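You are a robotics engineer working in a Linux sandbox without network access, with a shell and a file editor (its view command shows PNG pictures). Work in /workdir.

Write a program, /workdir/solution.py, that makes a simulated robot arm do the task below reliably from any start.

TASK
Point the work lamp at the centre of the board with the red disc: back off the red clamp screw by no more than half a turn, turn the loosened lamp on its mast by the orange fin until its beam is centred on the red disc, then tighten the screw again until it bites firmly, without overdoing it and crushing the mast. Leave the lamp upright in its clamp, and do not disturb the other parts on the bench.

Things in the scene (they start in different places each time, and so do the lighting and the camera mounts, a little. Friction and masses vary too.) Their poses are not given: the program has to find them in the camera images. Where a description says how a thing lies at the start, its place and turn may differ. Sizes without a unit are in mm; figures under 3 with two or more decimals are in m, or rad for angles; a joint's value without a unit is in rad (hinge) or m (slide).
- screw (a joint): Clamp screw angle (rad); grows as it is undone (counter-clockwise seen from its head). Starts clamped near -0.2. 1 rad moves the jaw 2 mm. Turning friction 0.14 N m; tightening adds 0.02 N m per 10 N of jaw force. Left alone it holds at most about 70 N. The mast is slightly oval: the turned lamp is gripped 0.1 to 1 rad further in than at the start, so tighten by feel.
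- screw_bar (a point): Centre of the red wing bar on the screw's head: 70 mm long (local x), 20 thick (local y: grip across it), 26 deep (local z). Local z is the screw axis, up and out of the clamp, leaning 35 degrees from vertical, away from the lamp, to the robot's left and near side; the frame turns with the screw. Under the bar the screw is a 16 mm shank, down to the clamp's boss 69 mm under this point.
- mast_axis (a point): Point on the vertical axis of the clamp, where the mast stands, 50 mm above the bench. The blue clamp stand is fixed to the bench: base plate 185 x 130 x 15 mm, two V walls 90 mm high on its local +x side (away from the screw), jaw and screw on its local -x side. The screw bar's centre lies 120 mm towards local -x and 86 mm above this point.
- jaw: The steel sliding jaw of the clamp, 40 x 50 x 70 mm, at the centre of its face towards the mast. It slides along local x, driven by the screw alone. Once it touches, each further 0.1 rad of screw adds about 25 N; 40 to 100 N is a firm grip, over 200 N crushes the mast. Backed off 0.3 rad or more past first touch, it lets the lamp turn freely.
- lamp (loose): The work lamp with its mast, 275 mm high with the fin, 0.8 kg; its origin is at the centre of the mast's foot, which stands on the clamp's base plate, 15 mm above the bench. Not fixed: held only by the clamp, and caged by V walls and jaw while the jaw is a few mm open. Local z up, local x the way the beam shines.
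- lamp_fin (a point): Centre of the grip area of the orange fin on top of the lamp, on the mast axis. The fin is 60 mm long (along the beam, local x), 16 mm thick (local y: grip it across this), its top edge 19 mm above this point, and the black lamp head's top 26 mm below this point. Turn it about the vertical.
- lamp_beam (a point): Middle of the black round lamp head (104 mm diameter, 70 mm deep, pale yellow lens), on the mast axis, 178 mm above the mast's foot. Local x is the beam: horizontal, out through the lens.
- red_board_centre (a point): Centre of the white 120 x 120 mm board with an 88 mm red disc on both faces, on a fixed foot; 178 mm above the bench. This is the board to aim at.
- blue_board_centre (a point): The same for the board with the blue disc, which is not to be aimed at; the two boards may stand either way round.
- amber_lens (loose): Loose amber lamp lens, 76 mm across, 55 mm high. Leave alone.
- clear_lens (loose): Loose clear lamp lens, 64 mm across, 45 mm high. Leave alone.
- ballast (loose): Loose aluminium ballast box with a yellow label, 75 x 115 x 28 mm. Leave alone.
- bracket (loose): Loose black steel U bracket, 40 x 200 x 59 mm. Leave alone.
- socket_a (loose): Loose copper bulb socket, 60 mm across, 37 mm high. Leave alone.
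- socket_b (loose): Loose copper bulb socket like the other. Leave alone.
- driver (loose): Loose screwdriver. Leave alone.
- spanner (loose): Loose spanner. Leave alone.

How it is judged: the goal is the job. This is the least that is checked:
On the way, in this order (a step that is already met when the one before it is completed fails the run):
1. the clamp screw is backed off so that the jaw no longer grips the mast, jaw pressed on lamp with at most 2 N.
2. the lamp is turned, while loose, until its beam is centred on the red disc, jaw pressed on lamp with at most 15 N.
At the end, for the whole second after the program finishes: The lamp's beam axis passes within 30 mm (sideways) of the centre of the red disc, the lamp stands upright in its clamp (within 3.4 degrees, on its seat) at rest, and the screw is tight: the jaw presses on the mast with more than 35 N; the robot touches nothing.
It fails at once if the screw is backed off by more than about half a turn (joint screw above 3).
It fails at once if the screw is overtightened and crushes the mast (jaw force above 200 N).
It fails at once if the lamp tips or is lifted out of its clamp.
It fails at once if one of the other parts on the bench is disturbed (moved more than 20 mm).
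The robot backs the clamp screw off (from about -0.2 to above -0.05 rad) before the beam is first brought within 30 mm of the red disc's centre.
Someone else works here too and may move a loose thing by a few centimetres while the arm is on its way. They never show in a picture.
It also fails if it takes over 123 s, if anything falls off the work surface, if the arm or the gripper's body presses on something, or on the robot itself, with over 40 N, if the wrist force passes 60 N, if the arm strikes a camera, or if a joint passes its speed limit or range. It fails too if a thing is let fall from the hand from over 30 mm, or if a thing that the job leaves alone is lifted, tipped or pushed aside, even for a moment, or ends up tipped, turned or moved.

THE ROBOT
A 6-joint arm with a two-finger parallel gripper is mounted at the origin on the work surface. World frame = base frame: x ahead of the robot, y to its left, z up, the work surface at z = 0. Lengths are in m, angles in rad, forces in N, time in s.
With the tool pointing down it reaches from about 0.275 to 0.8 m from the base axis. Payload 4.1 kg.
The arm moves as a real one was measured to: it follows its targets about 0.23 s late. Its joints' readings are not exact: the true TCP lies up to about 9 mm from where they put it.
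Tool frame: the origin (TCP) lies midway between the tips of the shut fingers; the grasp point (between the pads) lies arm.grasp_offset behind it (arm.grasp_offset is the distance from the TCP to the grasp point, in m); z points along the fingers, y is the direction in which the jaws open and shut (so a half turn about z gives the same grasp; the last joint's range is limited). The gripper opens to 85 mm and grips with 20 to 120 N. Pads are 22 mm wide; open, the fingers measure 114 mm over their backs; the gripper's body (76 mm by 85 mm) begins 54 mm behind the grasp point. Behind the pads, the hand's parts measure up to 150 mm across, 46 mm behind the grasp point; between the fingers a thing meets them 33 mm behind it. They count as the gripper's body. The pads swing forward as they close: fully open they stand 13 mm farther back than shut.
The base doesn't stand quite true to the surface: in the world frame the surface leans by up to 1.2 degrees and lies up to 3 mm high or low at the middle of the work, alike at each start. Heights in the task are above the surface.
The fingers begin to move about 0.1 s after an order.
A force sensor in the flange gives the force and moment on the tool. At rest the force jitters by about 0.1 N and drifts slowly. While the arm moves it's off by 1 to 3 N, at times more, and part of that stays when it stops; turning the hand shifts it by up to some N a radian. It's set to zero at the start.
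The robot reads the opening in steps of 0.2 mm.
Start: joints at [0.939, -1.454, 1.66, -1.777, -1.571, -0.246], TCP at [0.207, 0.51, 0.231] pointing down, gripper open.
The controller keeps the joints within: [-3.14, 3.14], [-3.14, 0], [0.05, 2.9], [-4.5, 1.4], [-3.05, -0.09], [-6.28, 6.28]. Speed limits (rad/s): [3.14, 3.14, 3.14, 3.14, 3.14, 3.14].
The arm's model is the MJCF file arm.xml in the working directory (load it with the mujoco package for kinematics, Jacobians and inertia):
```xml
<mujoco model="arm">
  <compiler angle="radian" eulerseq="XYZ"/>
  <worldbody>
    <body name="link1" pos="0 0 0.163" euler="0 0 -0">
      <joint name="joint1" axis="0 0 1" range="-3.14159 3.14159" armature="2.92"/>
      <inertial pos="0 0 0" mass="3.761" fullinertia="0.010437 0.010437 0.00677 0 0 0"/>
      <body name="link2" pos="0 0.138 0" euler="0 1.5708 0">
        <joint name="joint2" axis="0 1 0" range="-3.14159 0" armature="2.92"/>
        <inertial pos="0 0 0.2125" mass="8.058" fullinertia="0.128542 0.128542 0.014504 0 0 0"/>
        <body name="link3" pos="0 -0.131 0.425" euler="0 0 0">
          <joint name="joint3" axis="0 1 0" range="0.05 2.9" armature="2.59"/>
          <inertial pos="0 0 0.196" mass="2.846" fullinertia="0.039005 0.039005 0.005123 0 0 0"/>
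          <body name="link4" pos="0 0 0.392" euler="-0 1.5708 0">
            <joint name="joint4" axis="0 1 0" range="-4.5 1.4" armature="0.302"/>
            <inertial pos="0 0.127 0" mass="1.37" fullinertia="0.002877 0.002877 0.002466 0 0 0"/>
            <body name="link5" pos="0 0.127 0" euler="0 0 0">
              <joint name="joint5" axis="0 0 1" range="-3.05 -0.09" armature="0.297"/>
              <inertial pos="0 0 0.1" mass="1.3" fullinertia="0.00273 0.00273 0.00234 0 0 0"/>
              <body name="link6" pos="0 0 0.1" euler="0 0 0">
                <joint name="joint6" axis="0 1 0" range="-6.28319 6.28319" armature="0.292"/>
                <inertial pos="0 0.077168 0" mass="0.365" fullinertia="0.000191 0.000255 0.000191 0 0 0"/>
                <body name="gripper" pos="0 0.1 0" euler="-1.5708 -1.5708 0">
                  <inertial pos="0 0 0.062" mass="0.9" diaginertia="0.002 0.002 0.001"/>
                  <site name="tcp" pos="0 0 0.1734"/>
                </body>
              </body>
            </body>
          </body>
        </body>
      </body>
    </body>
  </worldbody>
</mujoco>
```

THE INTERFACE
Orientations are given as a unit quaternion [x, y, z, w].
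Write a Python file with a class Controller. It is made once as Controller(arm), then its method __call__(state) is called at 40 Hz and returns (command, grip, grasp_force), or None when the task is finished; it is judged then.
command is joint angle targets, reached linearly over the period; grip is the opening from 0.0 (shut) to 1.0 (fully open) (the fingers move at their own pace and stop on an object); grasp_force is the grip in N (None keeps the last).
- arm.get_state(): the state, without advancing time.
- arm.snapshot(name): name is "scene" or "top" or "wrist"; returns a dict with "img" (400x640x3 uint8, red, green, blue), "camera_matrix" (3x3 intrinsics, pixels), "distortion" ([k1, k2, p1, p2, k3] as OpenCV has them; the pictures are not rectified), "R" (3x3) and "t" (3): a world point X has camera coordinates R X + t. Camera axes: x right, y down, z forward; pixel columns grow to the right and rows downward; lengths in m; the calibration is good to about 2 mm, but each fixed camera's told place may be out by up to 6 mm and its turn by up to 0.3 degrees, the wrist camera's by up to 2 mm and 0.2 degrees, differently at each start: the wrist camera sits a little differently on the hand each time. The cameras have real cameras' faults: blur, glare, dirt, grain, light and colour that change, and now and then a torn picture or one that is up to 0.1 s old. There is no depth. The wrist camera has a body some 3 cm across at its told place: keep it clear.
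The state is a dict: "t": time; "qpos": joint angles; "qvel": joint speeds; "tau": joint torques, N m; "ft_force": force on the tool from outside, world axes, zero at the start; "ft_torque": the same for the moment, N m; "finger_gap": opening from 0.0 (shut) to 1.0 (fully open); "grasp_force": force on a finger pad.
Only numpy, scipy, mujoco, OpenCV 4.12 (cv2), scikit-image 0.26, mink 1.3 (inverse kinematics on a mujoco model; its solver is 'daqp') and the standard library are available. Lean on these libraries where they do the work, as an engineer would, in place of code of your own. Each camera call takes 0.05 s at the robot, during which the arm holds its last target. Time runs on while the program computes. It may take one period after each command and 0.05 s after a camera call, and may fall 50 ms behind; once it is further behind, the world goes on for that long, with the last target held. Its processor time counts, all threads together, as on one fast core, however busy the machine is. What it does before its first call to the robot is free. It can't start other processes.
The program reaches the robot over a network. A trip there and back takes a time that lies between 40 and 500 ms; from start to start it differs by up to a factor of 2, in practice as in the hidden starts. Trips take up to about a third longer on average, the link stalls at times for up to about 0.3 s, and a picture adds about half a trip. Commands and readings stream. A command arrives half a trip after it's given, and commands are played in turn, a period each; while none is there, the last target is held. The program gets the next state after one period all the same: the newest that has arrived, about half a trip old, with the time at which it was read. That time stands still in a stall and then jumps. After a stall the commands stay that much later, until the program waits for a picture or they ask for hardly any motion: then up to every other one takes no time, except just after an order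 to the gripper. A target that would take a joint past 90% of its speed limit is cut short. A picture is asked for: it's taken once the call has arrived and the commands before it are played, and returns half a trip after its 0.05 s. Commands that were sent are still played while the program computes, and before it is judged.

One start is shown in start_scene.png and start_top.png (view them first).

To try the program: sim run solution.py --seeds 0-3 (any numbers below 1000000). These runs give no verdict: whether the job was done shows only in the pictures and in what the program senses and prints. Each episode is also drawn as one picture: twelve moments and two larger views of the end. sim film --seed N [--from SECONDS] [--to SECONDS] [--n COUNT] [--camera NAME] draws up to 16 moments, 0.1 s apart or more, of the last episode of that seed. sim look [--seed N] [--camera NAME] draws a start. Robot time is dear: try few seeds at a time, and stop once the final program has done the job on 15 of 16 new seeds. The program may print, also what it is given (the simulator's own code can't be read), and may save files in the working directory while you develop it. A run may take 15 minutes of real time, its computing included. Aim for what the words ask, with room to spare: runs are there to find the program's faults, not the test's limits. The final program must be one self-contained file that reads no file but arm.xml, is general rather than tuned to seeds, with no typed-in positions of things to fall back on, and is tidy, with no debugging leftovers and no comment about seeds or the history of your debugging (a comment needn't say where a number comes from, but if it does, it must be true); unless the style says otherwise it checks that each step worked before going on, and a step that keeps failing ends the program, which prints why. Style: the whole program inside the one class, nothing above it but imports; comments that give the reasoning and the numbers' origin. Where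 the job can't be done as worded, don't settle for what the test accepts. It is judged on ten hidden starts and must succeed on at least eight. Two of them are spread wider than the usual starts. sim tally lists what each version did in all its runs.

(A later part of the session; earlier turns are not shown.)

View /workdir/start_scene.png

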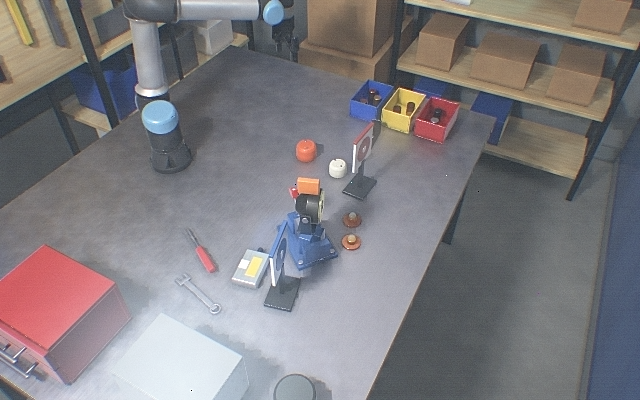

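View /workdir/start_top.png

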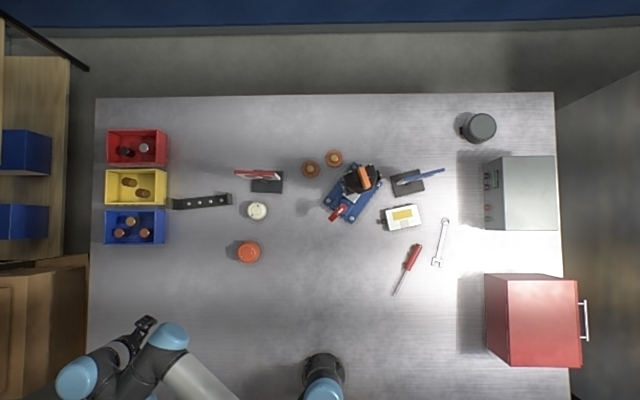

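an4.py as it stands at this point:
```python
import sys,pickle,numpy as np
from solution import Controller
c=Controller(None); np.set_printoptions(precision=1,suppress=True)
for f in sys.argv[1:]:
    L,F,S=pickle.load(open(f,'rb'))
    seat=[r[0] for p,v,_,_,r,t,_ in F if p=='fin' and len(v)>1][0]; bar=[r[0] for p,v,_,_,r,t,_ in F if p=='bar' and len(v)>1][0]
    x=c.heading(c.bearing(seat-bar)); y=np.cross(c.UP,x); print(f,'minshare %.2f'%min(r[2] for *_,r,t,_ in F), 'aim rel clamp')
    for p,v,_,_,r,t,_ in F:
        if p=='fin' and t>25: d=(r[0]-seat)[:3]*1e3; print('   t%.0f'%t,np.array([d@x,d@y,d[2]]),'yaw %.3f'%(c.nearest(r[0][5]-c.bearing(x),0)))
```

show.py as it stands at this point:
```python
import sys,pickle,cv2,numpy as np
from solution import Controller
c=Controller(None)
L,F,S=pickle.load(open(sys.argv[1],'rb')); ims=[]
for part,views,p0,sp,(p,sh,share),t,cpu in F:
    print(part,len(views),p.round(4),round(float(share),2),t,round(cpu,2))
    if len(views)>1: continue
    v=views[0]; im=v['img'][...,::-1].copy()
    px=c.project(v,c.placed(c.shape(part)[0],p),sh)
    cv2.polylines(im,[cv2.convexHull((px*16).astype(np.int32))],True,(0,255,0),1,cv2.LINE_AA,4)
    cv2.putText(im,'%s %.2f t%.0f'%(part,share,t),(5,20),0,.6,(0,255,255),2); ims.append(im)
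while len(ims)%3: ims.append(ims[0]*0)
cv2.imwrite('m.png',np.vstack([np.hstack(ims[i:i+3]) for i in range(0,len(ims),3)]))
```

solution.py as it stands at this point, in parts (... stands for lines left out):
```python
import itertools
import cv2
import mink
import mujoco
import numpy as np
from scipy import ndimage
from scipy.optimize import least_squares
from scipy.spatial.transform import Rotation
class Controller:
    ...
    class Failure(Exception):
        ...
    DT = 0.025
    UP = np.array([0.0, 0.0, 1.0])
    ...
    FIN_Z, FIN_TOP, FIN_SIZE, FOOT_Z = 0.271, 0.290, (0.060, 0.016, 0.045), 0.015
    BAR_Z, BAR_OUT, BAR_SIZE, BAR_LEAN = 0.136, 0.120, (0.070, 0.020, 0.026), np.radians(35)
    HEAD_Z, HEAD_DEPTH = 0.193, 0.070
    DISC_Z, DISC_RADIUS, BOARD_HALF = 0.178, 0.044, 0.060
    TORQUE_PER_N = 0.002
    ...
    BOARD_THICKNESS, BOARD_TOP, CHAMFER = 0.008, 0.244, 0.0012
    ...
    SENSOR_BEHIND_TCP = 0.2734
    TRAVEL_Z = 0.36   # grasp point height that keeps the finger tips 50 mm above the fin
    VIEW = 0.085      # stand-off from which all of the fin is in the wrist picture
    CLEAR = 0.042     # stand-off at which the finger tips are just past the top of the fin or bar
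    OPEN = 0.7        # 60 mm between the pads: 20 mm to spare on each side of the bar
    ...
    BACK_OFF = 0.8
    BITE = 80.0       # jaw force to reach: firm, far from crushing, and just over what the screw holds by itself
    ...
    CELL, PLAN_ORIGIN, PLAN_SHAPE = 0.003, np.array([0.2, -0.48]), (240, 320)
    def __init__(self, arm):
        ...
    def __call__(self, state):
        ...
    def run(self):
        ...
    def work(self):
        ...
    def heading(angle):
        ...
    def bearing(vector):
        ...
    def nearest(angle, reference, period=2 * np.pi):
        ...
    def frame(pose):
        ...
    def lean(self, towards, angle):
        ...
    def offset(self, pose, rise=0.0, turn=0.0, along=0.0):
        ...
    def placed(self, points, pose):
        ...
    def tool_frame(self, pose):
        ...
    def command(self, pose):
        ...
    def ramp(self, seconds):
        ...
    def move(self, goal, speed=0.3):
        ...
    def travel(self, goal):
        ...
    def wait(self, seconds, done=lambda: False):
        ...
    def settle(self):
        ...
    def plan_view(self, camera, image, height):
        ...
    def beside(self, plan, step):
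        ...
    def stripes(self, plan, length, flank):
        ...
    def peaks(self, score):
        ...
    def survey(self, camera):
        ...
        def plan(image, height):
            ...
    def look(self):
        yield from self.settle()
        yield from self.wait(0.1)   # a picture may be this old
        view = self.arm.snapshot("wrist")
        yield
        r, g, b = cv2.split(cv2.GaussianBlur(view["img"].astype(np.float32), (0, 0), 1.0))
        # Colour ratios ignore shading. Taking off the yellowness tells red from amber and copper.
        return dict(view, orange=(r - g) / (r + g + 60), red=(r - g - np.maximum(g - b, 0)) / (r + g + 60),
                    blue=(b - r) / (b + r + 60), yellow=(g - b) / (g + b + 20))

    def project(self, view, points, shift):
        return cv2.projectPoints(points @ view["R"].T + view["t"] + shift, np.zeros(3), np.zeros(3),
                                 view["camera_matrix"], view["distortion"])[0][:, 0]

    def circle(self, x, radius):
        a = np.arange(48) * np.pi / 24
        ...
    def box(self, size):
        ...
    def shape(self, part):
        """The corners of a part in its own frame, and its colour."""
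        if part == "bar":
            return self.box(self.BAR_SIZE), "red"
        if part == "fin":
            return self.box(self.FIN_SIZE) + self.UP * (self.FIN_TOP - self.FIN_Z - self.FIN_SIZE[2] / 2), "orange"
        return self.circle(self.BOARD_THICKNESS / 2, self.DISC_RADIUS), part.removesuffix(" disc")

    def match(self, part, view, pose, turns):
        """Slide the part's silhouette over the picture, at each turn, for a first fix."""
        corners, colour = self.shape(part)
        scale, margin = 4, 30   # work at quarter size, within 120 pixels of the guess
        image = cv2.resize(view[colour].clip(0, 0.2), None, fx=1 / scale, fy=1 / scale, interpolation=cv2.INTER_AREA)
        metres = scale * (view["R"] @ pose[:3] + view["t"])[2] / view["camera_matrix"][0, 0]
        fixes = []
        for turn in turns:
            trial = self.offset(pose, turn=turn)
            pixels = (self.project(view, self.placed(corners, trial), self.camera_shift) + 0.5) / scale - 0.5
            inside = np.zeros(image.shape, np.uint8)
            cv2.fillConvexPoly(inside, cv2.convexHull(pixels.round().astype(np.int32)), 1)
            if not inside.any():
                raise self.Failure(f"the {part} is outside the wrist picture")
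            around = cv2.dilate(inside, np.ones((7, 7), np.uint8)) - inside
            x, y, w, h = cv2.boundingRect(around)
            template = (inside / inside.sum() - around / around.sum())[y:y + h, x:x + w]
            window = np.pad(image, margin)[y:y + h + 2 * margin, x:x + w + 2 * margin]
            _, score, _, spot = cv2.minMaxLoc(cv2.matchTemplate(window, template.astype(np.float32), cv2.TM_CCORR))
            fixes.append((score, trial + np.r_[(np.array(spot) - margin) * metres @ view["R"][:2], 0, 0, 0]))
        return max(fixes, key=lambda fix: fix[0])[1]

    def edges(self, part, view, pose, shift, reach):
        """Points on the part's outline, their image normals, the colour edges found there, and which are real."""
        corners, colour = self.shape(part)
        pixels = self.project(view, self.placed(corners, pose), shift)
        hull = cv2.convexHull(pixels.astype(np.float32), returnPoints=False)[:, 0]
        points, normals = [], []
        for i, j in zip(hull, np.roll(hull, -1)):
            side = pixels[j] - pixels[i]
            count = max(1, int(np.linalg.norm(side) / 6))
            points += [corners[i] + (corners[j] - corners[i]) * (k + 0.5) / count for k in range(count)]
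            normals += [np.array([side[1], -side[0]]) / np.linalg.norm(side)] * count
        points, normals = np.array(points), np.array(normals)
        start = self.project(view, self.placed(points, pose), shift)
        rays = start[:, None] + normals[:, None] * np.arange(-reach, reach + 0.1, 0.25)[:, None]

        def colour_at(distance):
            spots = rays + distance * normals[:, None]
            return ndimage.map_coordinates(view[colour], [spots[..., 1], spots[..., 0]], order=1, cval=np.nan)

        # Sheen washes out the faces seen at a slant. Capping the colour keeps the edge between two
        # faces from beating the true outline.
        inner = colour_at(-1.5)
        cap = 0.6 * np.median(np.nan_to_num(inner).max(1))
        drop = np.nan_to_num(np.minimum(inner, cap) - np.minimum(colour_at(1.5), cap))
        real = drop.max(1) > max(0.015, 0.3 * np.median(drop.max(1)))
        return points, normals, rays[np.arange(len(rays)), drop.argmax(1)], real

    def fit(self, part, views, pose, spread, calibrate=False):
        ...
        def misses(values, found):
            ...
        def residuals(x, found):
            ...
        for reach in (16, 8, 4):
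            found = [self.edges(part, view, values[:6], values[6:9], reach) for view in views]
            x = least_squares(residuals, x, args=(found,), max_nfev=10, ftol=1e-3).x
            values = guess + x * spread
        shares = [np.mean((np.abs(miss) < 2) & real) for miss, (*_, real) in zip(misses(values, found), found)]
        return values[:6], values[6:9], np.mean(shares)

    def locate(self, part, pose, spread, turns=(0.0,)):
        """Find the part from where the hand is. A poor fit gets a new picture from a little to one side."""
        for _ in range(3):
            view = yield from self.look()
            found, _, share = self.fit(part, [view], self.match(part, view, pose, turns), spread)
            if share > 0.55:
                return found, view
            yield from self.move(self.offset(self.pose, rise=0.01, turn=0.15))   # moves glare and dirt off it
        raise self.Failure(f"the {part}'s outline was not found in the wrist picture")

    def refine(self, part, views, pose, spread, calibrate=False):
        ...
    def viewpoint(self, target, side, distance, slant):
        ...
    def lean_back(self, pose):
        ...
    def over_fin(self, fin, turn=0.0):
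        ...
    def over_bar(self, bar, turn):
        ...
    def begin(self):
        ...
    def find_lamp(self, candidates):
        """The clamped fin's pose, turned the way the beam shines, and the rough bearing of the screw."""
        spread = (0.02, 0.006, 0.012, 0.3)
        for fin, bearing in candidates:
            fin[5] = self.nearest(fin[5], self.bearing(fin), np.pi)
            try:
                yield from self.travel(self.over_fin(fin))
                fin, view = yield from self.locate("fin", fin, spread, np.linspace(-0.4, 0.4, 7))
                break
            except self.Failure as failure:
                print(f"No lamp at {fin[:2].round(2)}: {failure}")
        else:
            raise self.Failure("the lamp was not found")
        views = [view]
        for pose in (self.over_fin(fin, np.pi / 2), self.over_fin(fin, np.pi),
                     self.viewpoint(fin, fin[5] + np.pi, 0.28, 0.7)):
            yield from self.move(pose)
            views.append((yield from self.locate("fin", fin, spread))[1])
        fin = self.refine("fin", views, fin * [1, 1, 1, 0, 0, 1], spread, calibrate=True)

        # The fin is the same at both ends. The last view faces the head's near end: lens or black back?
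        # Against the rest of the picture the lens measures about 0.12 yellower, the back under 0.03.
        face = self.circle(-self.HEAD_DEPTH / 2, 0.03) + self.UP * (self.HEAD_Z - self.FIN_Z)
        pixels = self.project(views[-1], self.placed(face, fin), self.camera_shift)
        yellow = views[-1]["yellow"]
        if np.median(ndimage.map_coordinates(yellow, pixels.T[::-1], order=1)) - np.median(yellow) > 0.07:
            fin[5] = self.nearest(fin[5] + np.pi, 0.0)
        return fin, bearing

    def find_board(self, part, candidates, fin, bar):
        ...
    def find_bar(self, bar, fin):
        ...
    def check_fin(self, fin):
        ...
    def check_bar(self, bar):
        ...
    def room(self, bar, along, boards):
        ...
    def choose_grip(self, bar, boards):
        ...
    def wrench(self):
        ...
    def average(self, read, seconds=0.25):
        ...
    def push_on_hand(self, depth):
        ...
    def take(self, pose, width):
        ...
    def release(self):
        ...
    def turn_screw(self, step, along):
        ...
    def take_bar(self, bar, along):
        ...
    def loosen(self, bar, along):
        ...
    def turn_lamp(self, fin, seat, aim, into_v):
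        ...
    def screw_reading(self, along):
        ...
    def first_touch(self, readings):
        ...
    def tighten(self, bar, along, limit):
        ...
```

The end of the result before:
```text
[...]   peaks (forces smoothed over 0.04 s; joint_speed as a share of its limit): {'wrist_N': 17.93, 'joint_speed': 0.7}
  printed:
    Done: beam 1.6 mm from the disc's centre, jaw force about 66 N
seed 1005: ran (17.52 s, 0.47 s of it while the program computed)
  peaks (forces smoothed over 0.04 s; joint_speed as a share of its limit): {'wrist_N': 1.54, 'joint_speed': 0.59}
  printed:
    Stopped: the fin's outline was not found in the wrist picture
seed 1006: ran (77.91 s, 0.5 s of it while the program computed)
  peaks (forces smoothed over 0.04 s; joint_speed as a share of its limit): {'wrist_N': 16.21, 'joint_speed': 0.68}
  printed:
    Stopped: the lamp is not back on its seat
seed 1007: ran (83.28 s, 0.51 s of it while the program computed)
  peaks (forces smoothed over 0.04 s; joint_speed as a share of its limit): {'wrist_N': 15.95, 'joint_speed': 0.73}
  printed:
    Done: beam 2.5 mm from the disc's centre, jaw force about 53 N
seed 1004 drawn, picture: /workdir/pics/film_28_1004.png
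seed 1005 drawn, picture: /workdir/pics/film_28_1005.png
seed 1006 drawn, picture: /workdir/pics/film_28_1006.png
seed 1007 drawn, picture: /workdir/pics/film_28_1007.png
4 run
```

```bash
cd /workdir; cat solution.py wrap.txt > dev.py; sim run dev.py --seeds 1005,1006 | tee o.txt; F=($(grep -o 'd/r_.*pkl' o.txt)); python show.py ${F[0]}; cp m.png m2.png; python show.py ${F[1]}; python an4.py ${F[1]}
```

View /workdir/m2.png

View /workdir/m.png

```text
seed 1005: ran (17.52 s, 0.47 s of it while the program computed)
  peaks (forces smoothed over 0.04 s; joint_speed as a share of its limit): {'wrist_N': 1.54, 'joint_speed': 0.59}
  printed:
    Stopped: the fin's outline was not found in the wrist picture
    saved d/r_2236527.pkl
seed 1006: ran (77.91 s, 0.5 s of it while the program computed)
  peaks (forces smoothed over 0.04 s; joint_speed as a share of its limit): {'wrist_N': 16.21, 'joint_speed': 0.68}
  printed:
    Stopped: the lamp is not back on its seat
    saved d/r_2236543.pkl
seed 1005 drawn, picture: /workdir/pics/film_30_1005.png
seed 1006 drawn, picture: /workdir/pics/film_30_1006.png
2 run
fin 1 [0.5202 0.0261 0.2647 0.0155 0.006  0.3166] 0.45 5.3583 0.02
fin 1 [ 0.5263  0.0319  0.2792  0.0015 -0.0027  0.434 ] 0.69 7.0 0.02
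fin 1 [ 5.227e-01  3.060e-02  2.758e-01  1.550e-02 -1.000e-04  4.036e-01] 0.7 9.6167 0.02
fin 1 [ 0.522   0.0281  0.2779 -0.0069 -0.0046  0.4128] 0.51 12.3 0.02
fin 1 [ 5.213e-01  2.800e-02  2.790e-01 -1.500e-03  2.000e-04  3.857e-01] 0.43 13.9417 0.02
fin 1 [0.5189 0.0256 0.2855 0.0024 0.0019 0.381 ] 0.41 15.5833 0.02
fin 1 [ 0.4924  0.1301  0.2751  0.001  -0.0026  0.0202] 0.99 5.9333 0.02
fin 1 [ 0.489   0.1286  0.2719  0.018  -0.0064  0.005 ] 0.95 8.9333 0.02
fin 1 [ 0.4905  0.1266  0.2731  0.0028 -0.0035  0.0209] 0.99 11.9083 0.01
fin 1 [ 0.4883  0.1267  0.2777  0.0028 -0.0019  0.0187] 1.0 13.9917 0.02
fin 4 [ 0.4909  0.1285  0.2745  0.0119 -0.0129  0.0191] 0.95 13.9917 0.06
red disc 1 [ 6.5690e-01 -1.4130e-01  1.8670e-01 -2.0000e-03 -5.5000e-03  2.7922e+00] 1.0 16.525 0.01
red disc 1 [ 6.5710e-01 -1.3970e-01  1.8740e-01 -2.3000e-03 -6.3000e-03  2.7924e+00] 1.0 18.7833 0.01
red disc 2 [ 0.6602 -0.1412  0.1835 -0.0039 -0.0106  2.7911] 1.0 18.7833 0.02
bar 1 [ 0.4144  0.2214  0.1388 -0.4691 -0.3883 -1.0218] 0.89 24.6 0.02
bar 1 [ 0.4146  0.2212  0.1379 -0.4589 -0.4021 -1.0209] 1.0 26.95 0.02
bar 1 [ 0.4153  0.2219  0.1388 -0.4567 -0.4043 -1.0232] 1.0 29.8 0.02
bar 3 [ 0.4149  0.2217  0.1407 -0.4589 -0.4085 -1.0198] 0.95 29.8 0.04
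bar 1 [ 0.4148  0.2215  0.1394 -0.4589 -0.4086 -0.2223] 0.98 41.1083 0.01
fin 1 [ 0.4913  0.1285  0.2757  0.0133 -0.0134  0.0142] 0.93 43.8583 0.02
fin 1 [ 0.4916  0.1287  0.2797  0.0128 -0.0143 -1.0006] 0.72 55.6833 0.02
bar 1 [ 0.415   0.2217  0.1405 -0.4589 -0.4085 -1.6569] 1.0 73.2417 0.02
fin 1 [ 0.4878  0.1347  0.2837  0.0116 -0.0127 -1.0055] 0.61 76.2917 0.02
d/r_2236543.pkl minshare 0.61 aim rel clamp
   t44 [0.3 0.3 1.2] yaw 0.901
   t56 [0.3 0.7 5.2] yaw -0.114
   t76 [-6.8  1.6  9.1] yaw -0.119
```

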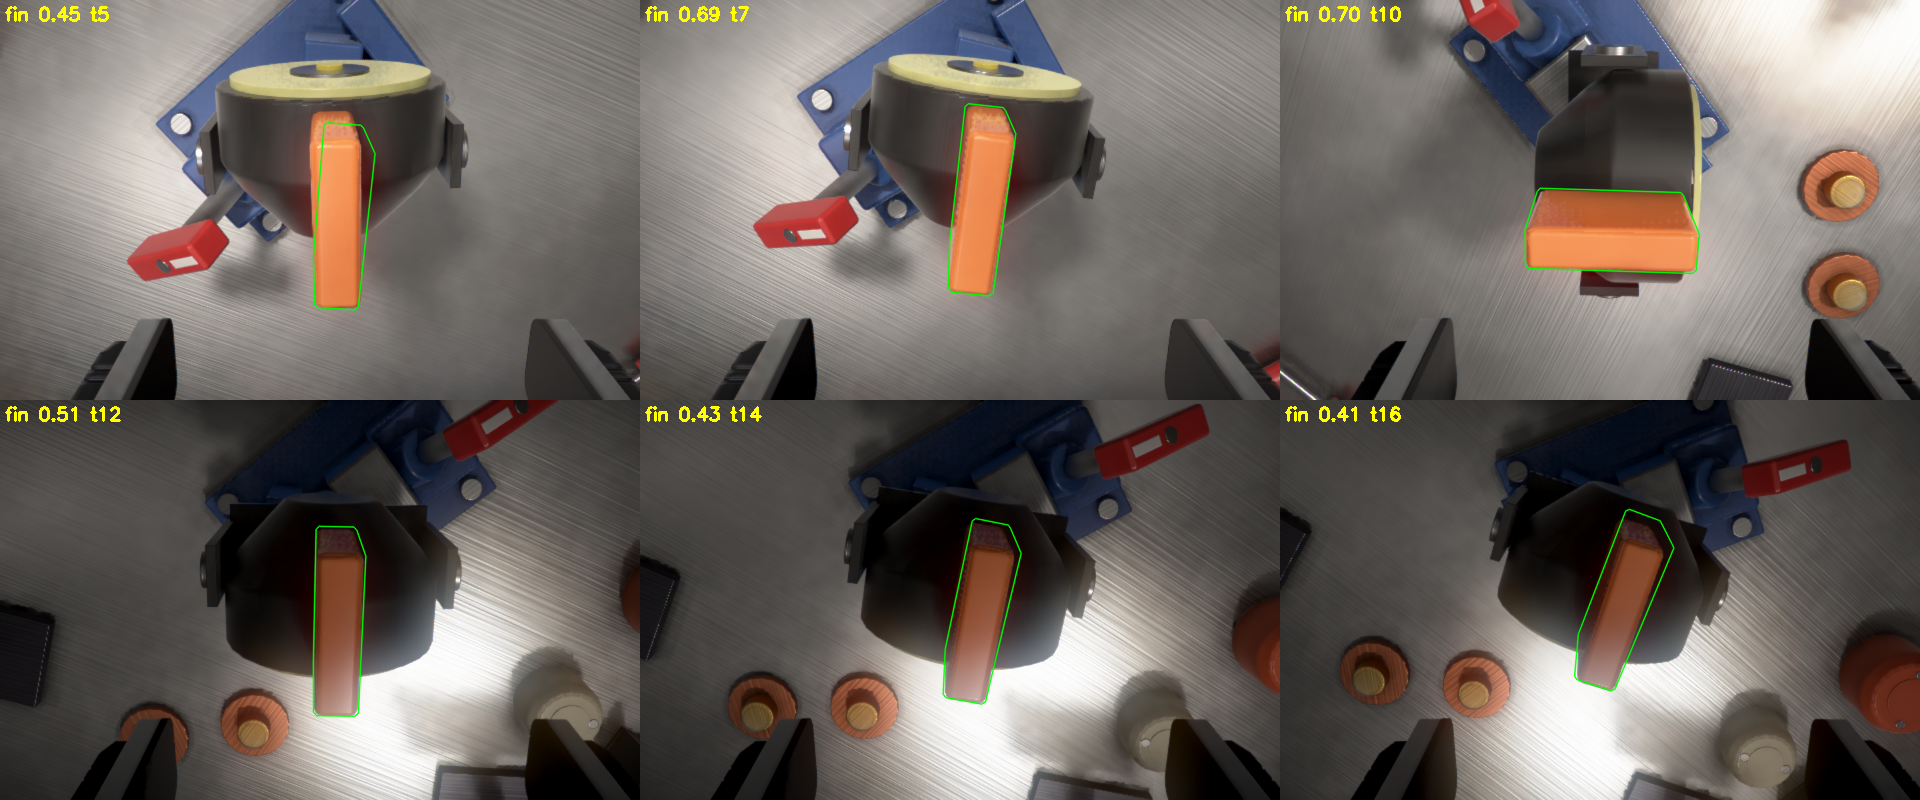

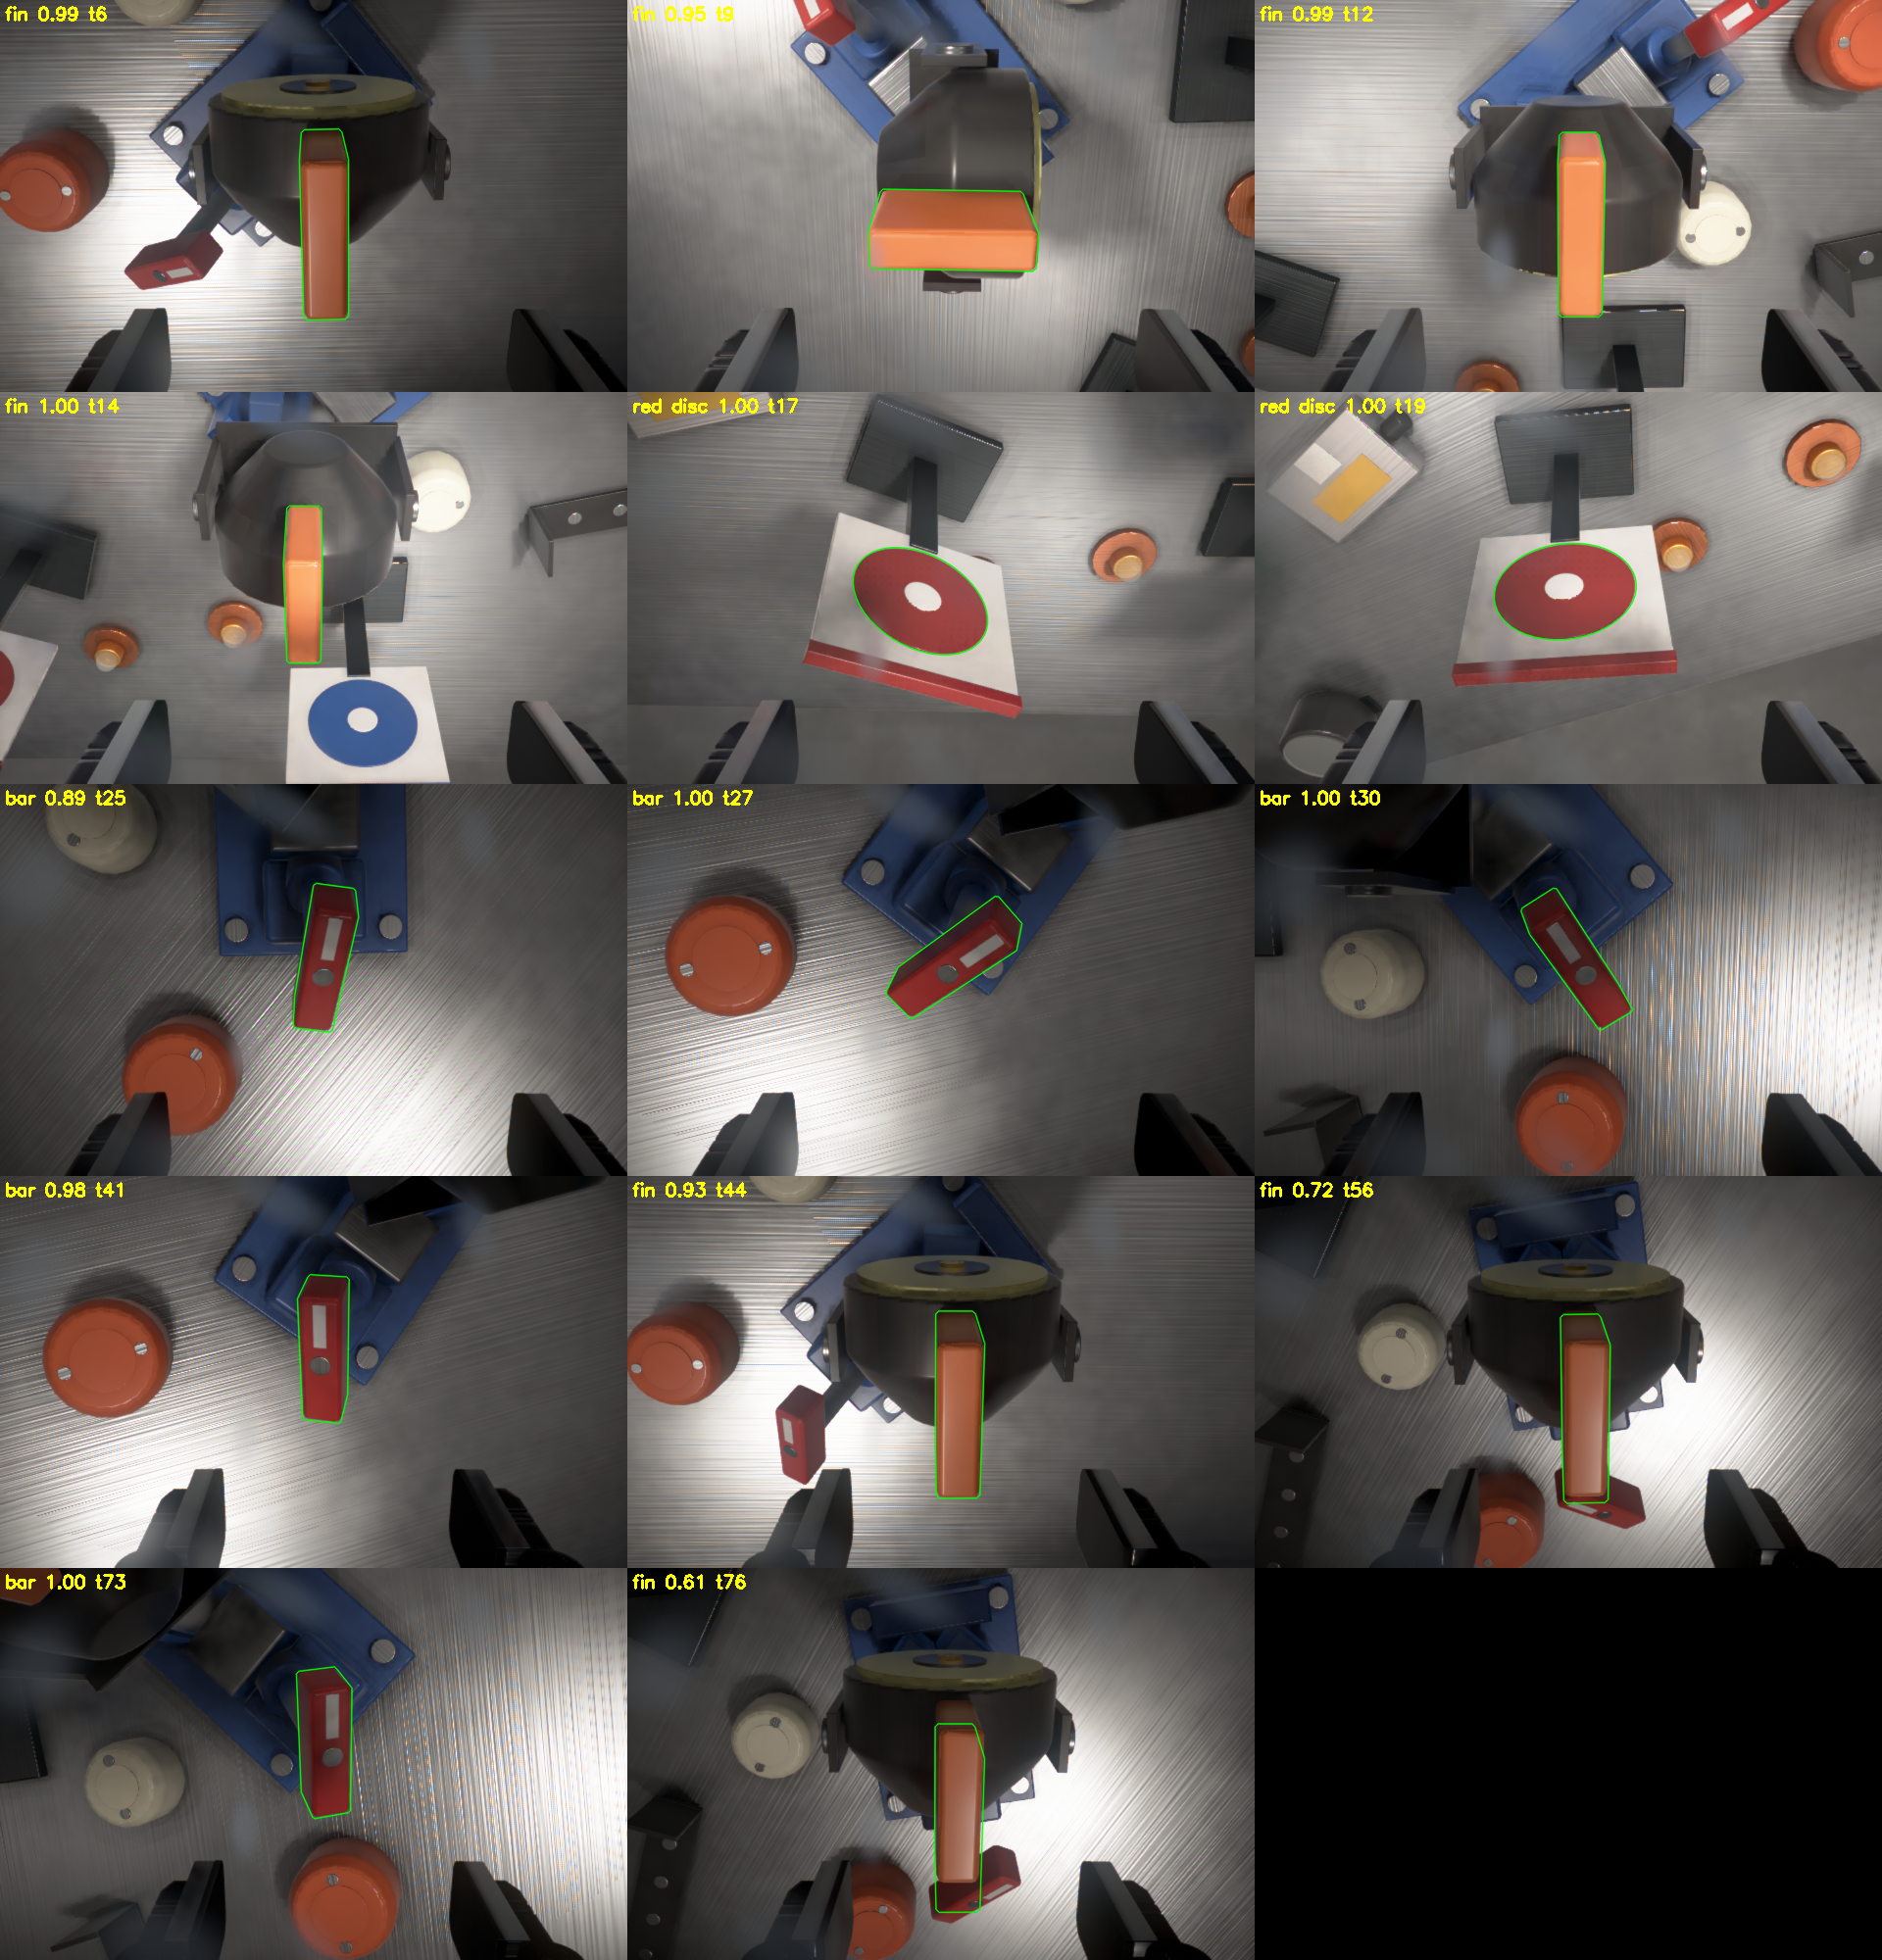

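```bash
cd /workdir; cat > ev.py <<'E'
import pickle,cv2,numpy as np,glob,sys
from multiprocessing import Pool
from solution import Controller
np.set_printoptions(precision=2,suppress=True,linewidth=200)
SC={'old':lambda r,g,b:(r-g)/(r+g+60),
'c200':lambda r,g,b:(r-g)/(r+g+200),
'c400':lambda r,g,b:1.5*(r-g)/(r+g+400),
'min60':lambda r,g,b:np.minimum(r-g,2.5*(g-b))/(r+g+60),
'min200':lambda r,g,b:np.minimum(r-g,3*(g-b)+15)/(r+g+200),
'rb200':lambda r,g,b:(r-b)/(r+b+200),
'mix200':lambda r,g,b:np.minimum(r-g,1.0*g)/(r+g+200),
'mixb':lambda r,g,b:np.minimum(np.minimum(r-g,g),3*(g-b)+30)/(r+g+150),
}
def one(a):
    f,name=a; c=Controller(None); L,F,S=pickle.load(open(f,'rb'))
    def col(v):
        r,g,b=cv2.split(cv2.GaussianBlur(v["img"].astype(np.float32),(0,0),1.0)); return dict(v,orange=SC[name](r,g,b))
    M=[x for x in F if x[0]=='fin' and len(x[1])>1]
    if M: views=[col(v) for v in M[0][1]]; p0=M[0][2]
    else: views=[col(x[1][0]) for x in F]; p0=np.array([.5227,.029,.275,0,0,.41])
    seat,c.camera_shift,sh=c.fit('fin',views,p0,(.02,.006,.012,.3),True); out=[]
    for x in F:
        if x[0]=='fin' and len(x[1])==1:
            v=col(x[1][0]); late=x[5]>25
            g=np.r_[seat[:5],x[4][0][5]] if late else seat+[.004,-.004,0,0,0,.07]
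            p,_,s=c.fit('fin',[v],c.match('fin',v,g,np.linspace(-.2,.2,5)),(.005,.003,.005,.3) if late else (.02,.006,.012,.3))
            out.append((s,np.linalg.norm((p-seat)[:2])*1e3,abs(p-seat)[2]*1e3,0 if late else abs(p[5]-seat[5])*1e3,int(f[4:11])))
    return out
fs=sorted(glob.glob('d/r_*.pkl'))
keep=[f for f in fs if f[4:11] in '2227601 2228970 2228604 2228891 2228862 2232542 2232559 2232608 2232587 2233610 2234572 2234593 2234650 2236527 2236543'.split()]
with Pool(4) as P:
  for n in SC:
    A=np.array(sum(P.map(one,[(f,n) for f in keep]),[]))
    print(n,len(A),'share',np.sort(A[:,0])[:5],A[:,0].mean().round(2),'xy',np.sort(A[:,1])[-4:],A[:,1].mean().round(2),'z',np.sort(A[:,2])[-3:],'yaw',np.sort(A[:,3])[-3:],A[A[:,0].argsort()[:3],4].astype(int))
E
python ev.py; python -c "
import pickle,numpy as np
L,F,S=pickle.load(open('d/r_2236527.pkl','rb'))
print(F[3][1][0]['img'][200,290:345:3].T); print(F[0][1][0]['img'][200,345:400:3].T);print(F[3][1][0]['img'][120:170:3,338].T)"
```

```text
old 104 share [0.26 0.3  0.38 0.6  0.65] 0.91 xy [3.01 3.35 4.42 5.52] 0.92 z [4.33 5.33 7.17] yaw [100.62 181.08 216.35] [2236527 2236527 2236527]
c200 104 share [0.42 0.44 0.51 0.53 0.55] 0.92 xy [ 6.02  8.41  9.08 12.07] 1.1 z [5.43 5.57 5.62] yaw [11.64 11.7  25.4 ] [2236527 2236527 2232542]
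c400 104 share [0.39 0.47 0.47 0.55 0.62] 0.93 xy [ 4.16  4.28  8.77 12.38] 0.97 z [5.26 5.59 7.23] yaw [ 11.88  19.37 217.57] [2232542 2236527 2236527]
min60 104 share [0.69 0.77 0.8  0.81 0.81] 0.95 xy [2.54 2.54 2.92 8.1 ] 0.9 z [4.52 4.53 4.71] yaw [13.47 13.61 16.19] [2236527 2234572 2236527]
min200 104 share [0.39 0.46 0.47 0.82 0.82] 0.95 xy [2.19 2.46 2.61 2.62] 0.74 z [4.26 4.28 4.35] yaw [12.25 13.13 13.4 ] [2236527 2236527 2236527]
rb200 104 share [0.51 0.54 0.7  0.71 0.72] 0.94 xy [2.03 2.13 2.38 2.38] 0.7 z [4.03 4.27 9.61] yaw [12.65 13.15 14.4 ] [2236527 2236527 2236527]
mix200 104 share [0.63 0.66 0.69 0.71 0.74] 0.94 xy [2.5  2.6  2.61 2.82] 0.74 z [4.19 4.28 5.02] yaw [11.54 11.7  20.07] [2236527 2236527 2233610]
mixb 104 share [0.6  0.66 0.68 0.73 0.75] 0.94 xy [2.32 2.52 2.56 2.74] 0.75 z [4.28 4.34 4.36] yaw [11.42 11.57 19.65] [2236527 2236527 2236527]
[[ 17  18  20  20  23  25  27  29  50  90 100 121 124 126 128 128 128 130
  131]
 [  9   5   5   2   2   2   1   0  28  43  46  63  66  67  68  68  69  71
   72]
 [  8   4   4   1   2   1   0   0  20  19  20  35  39  40  41  42  42  46
   47]]
[[244 244 243 236 206 173  78  74  71  68  67  66  66  67  69  73  78  83
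   93]
 [146 147 145 134 102 117  29  30  32  36  40  44  47  52  58  64  70  76
   87]
 [ 86  86  84  73  52  91  30  31  33  36  39  43  46  50  54  61  67  73
   84]]
[[ 11  12  14  40  55  58  54  60  57  63  66  71  74 102 125 128 128]
 [  5   5   5  20  31  34  27  35  28  34  38  32  31  48  66  69  68]
 [  3   3   4  20  31  33  27  34  31  32  35  17  12  23  37  40  40]]
```

```bash
cd /workdir; python - <<'E'
s=open('solution.py').read()
def rep(a,b):
    global s
    assert a in s,a
    s=s.replace(a,b)
a=s.index("        r, g, b = cv2.split(cv2.GaussianBlur(view"); b=s.index("    def project(")
s=s[:a]+'''        return view

    def channels(self, view):
        return cv2.split(cv2.GaussianBlur(view["img"].astype(np.float32), (0, 0), 1.0))

    def tints(self, part, view):
        """Two maps of how strongly each pixel has the part's colour.

        As a share of the brightness it ignores shading. Nearer to a plain difference it ignores the
        red glow that the camera spreads from a bright part onto dark things beside it.
        """
        r, g, b = self.channels(view)
        if part == "fin":   # orange has some green in it, unlike the bar and the glow
            strength = np.min([r - g, g, 2.5 * (g - b) + 15], axis=0)
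        elif part == "blue disc":
            strength = b - r
        else:               # taking off the yellowness tells red from amber and copper
            strength = r - g - np.maximum(g - b, 0)
        return strength / (r + g + 60), 2 * strength / (r + g + 400)

'''+s[b:]
rep('''in its own frame, and its colour."""''','''in its own frame."""''')
rep('self.box(self.BAR_SIZE), "red"','self.box(self.BAR_SIZE)'); rep('/ 2), "orange"','/ 2)'); rep(', part.removesuffix(" disc")','')
rep("corners, colour = self.shape(part)","corners = self.shape(part)"); rep("view[colour]",'view["tint"]')
rep('''            found, _, share = self.fit(part, [view], self.match(part, view, pose, turns), spread)
''','''            share, found, view = self.best_fit(part, view, pose, spread, turns)
''')
rep('''    def locate(self''','''    def best_fit(self, part, view, pose, spread, turns):
        """Fit the part in each colour map. Returns the best share, its pose, and the view with that map."""
        fits = []
        for tint in self.tints(part, view):
            tinted = dict(view, tint=tint)
            found, _, share = self.fit(part, [tinted], self.match(part, tinted, pose, turns), spread)
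            fits.append((share, found, tinted))
        return max(fits, key=lambda fit: fit[0])

    def locate(self''')
rep('''        yellow = views[-1]["yellow"]
''','''        _, g, b = self.channels(views[-1])
        yellow = (g - b) / (g + b + 20)
''')
rep("if share > 0.55:","if share > 0.6:")
open('solution.py','w').write(s)
E
sed -i 's/c.shape(part)\[0\]/c.shape(part)/' show.py
cat > ev.py <<'E'
import pickle,cv2,numpy as np,glob,sys
from multiprocessing import Pool
from solution import Controller
np.set_printoptions(precision=2,suppress=True,linewidth=200)
def one(f):
    c=Controller(None); L,F,S=pickle.load(open(f,'rb')); out=[]
    for part in ('fin','bar','red disc'):
        M=[x for x in F if x[0]==part and len(x[1])>1]
        if M: views=M[0][1]; p0=M[0][4][0]
        elif part=='fin': views=[x[1][0] for x in F]; p0=np.array([.5227,.029,.275,0,0,.41])
        else: continue
        sp=(.02,.006,.012,.3)
        B=[c.best_fit(part,v,p0+[.004,-.004,0,0,0,.07],sp,np.linspace(-.2,.2,5)) for v in views]
        seat,c.camera_shift,sh=c.fit(part,[b[2] for b in B],p0,sp,part=='fin')
        for s,p,_ in B: out.append((len(part)+(part=='bar'),s,np.linalg.norm((p-seat)[:2])*1e3,abs(p-seat)[2]*1e3,abs(p[5]-seat[5])*1e3,int(f[4:11]),sh))
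        for x in F:
            if x[0]==part and len(x[1])==1 and x[5]>36:
                s,p,_=c.best_fit(part,x[1][0],np.r_[seat[:5],x[4][0][5]],(.005,.003,.005,.3),np.linspace(-.2,.2,5))
                out.append((len(part)+(part=='bar'),s,np.linalg.norm((p-seat)[:2])*1e3,abs(p-seat)[2]*1e3,0,int(f[4:11]),sh))
    return out
fs=sorted(glob.glob('d/r_*.pkl'))
keep=[f for f in fs if f[4:11] in '2227601 2228970 2228604 2228891 2228862 2232542 2232559 2232608 2232587 2233610 2234572 2234593 2234650 2236527 2236543'.split()]
with Pool(4) as P: Z=np.array(sum(P.map(one,keep),[]))
for n,k in (('fin',3),('bar',4),('disc',8)):
    A=Z[Z[:,0]==k][:,1:]
    print(n,len(A),'share',np.sort(A[:,0])[:5],A[:,0].mean().round(2),'xy',np.sort(A[:,1])[-4:],A[:,1].mean().round(2),'z',np.sort(A[:,2])[-3:],'yaw',np.sort(A[:,3])[-3:],A[A[:,0].argsort()[:3],4].astype(int),'multi',A[:,5].min())
E
python ev.py; cat solution.py wrap.txt > dev.py; sim run dev.py --seeds 1005,1006,1002 | tee o.txt; F=($(grep -o 'd/r_.*pkl' o.txt)); python show.py ${F[0]} >/dev/null; python plot.py ${F[2]} 28 80
```

View /workdir/p.png

```text
fin 104 share [0.72 0.73 0.84 0.85 0.88] 0.97 xy [3.53 3.58 3.77 4.21] 1.31 z [4.33 4.6  4.84] yaw [12.02 12.39 14.56] [2236527 2236527 2232608] multi 0.8082778432257066
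bar 69 share [0.73 0.79 0.81 0.82 0.83] 0.97 xy [0.6  0.62 0.73 0.75] 0.27 z [2.55 2.61 2.98] yaw [6.03 7.55 9.24] [2227601 2228862 2233610] multi 0.9073273644128846
disc 28 share [0.9 1.  1.  1.  1. ] 1.0 xy [3.58 3.7  3.84 4.23] 2.55 z [3.77 3.99 4.  ] yaw [5.05 5.22 5.28] [2234572 2227601 2228604] multi 0.9479166666666667
seed 1005: ran (20.65 s, 0.53 s of it while the program computed)
  peaks (forces smoothed over 0.04 s; joint_speed as a share of its limit): {'wrist_N': 1.58, 'joint_speed': 0.59}
  printed:
    No red disc at [ 0.46 -0.29]: the red disc's outline was not found in the wrist picture
    Stopped: the red disc was not found
    saved d/r_2237286.pkl
seed 1006: ran (77.98 s, 0.56 s of it while the program computed)
  peaks (forces smoothed over 0.04 s; joint_speed as a share of its limit): {'wrist_N': 15.55, 'joint_speed': 0.68}
  printed:
    Done: beam 1.2 mm from the disc's centre, jaw force about 64 N
    saved d/r_2237798.pkl
seed 1002: ran (81.98 s, 0.57 s of it while the program computed)
  peaks (forces smoothed over 0.04 s; joint_speed as a share of its limit): {'wrist_N': 27.86, 'joint_speed': 0.72}
  printed:
    Done: beam 0.5 mm from the disc's centre, jaw force about 68 N
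    saved d/r_2237832.pkl
seed 1002 drawn, picture: /workdir/pics/film_33_1002.png
seed 1005 drawn, picture: /workdir/pics/film_33_1005.png
seed 1006 drawn, picture: /workdir/pics/film_33_1006.png
3 run
```

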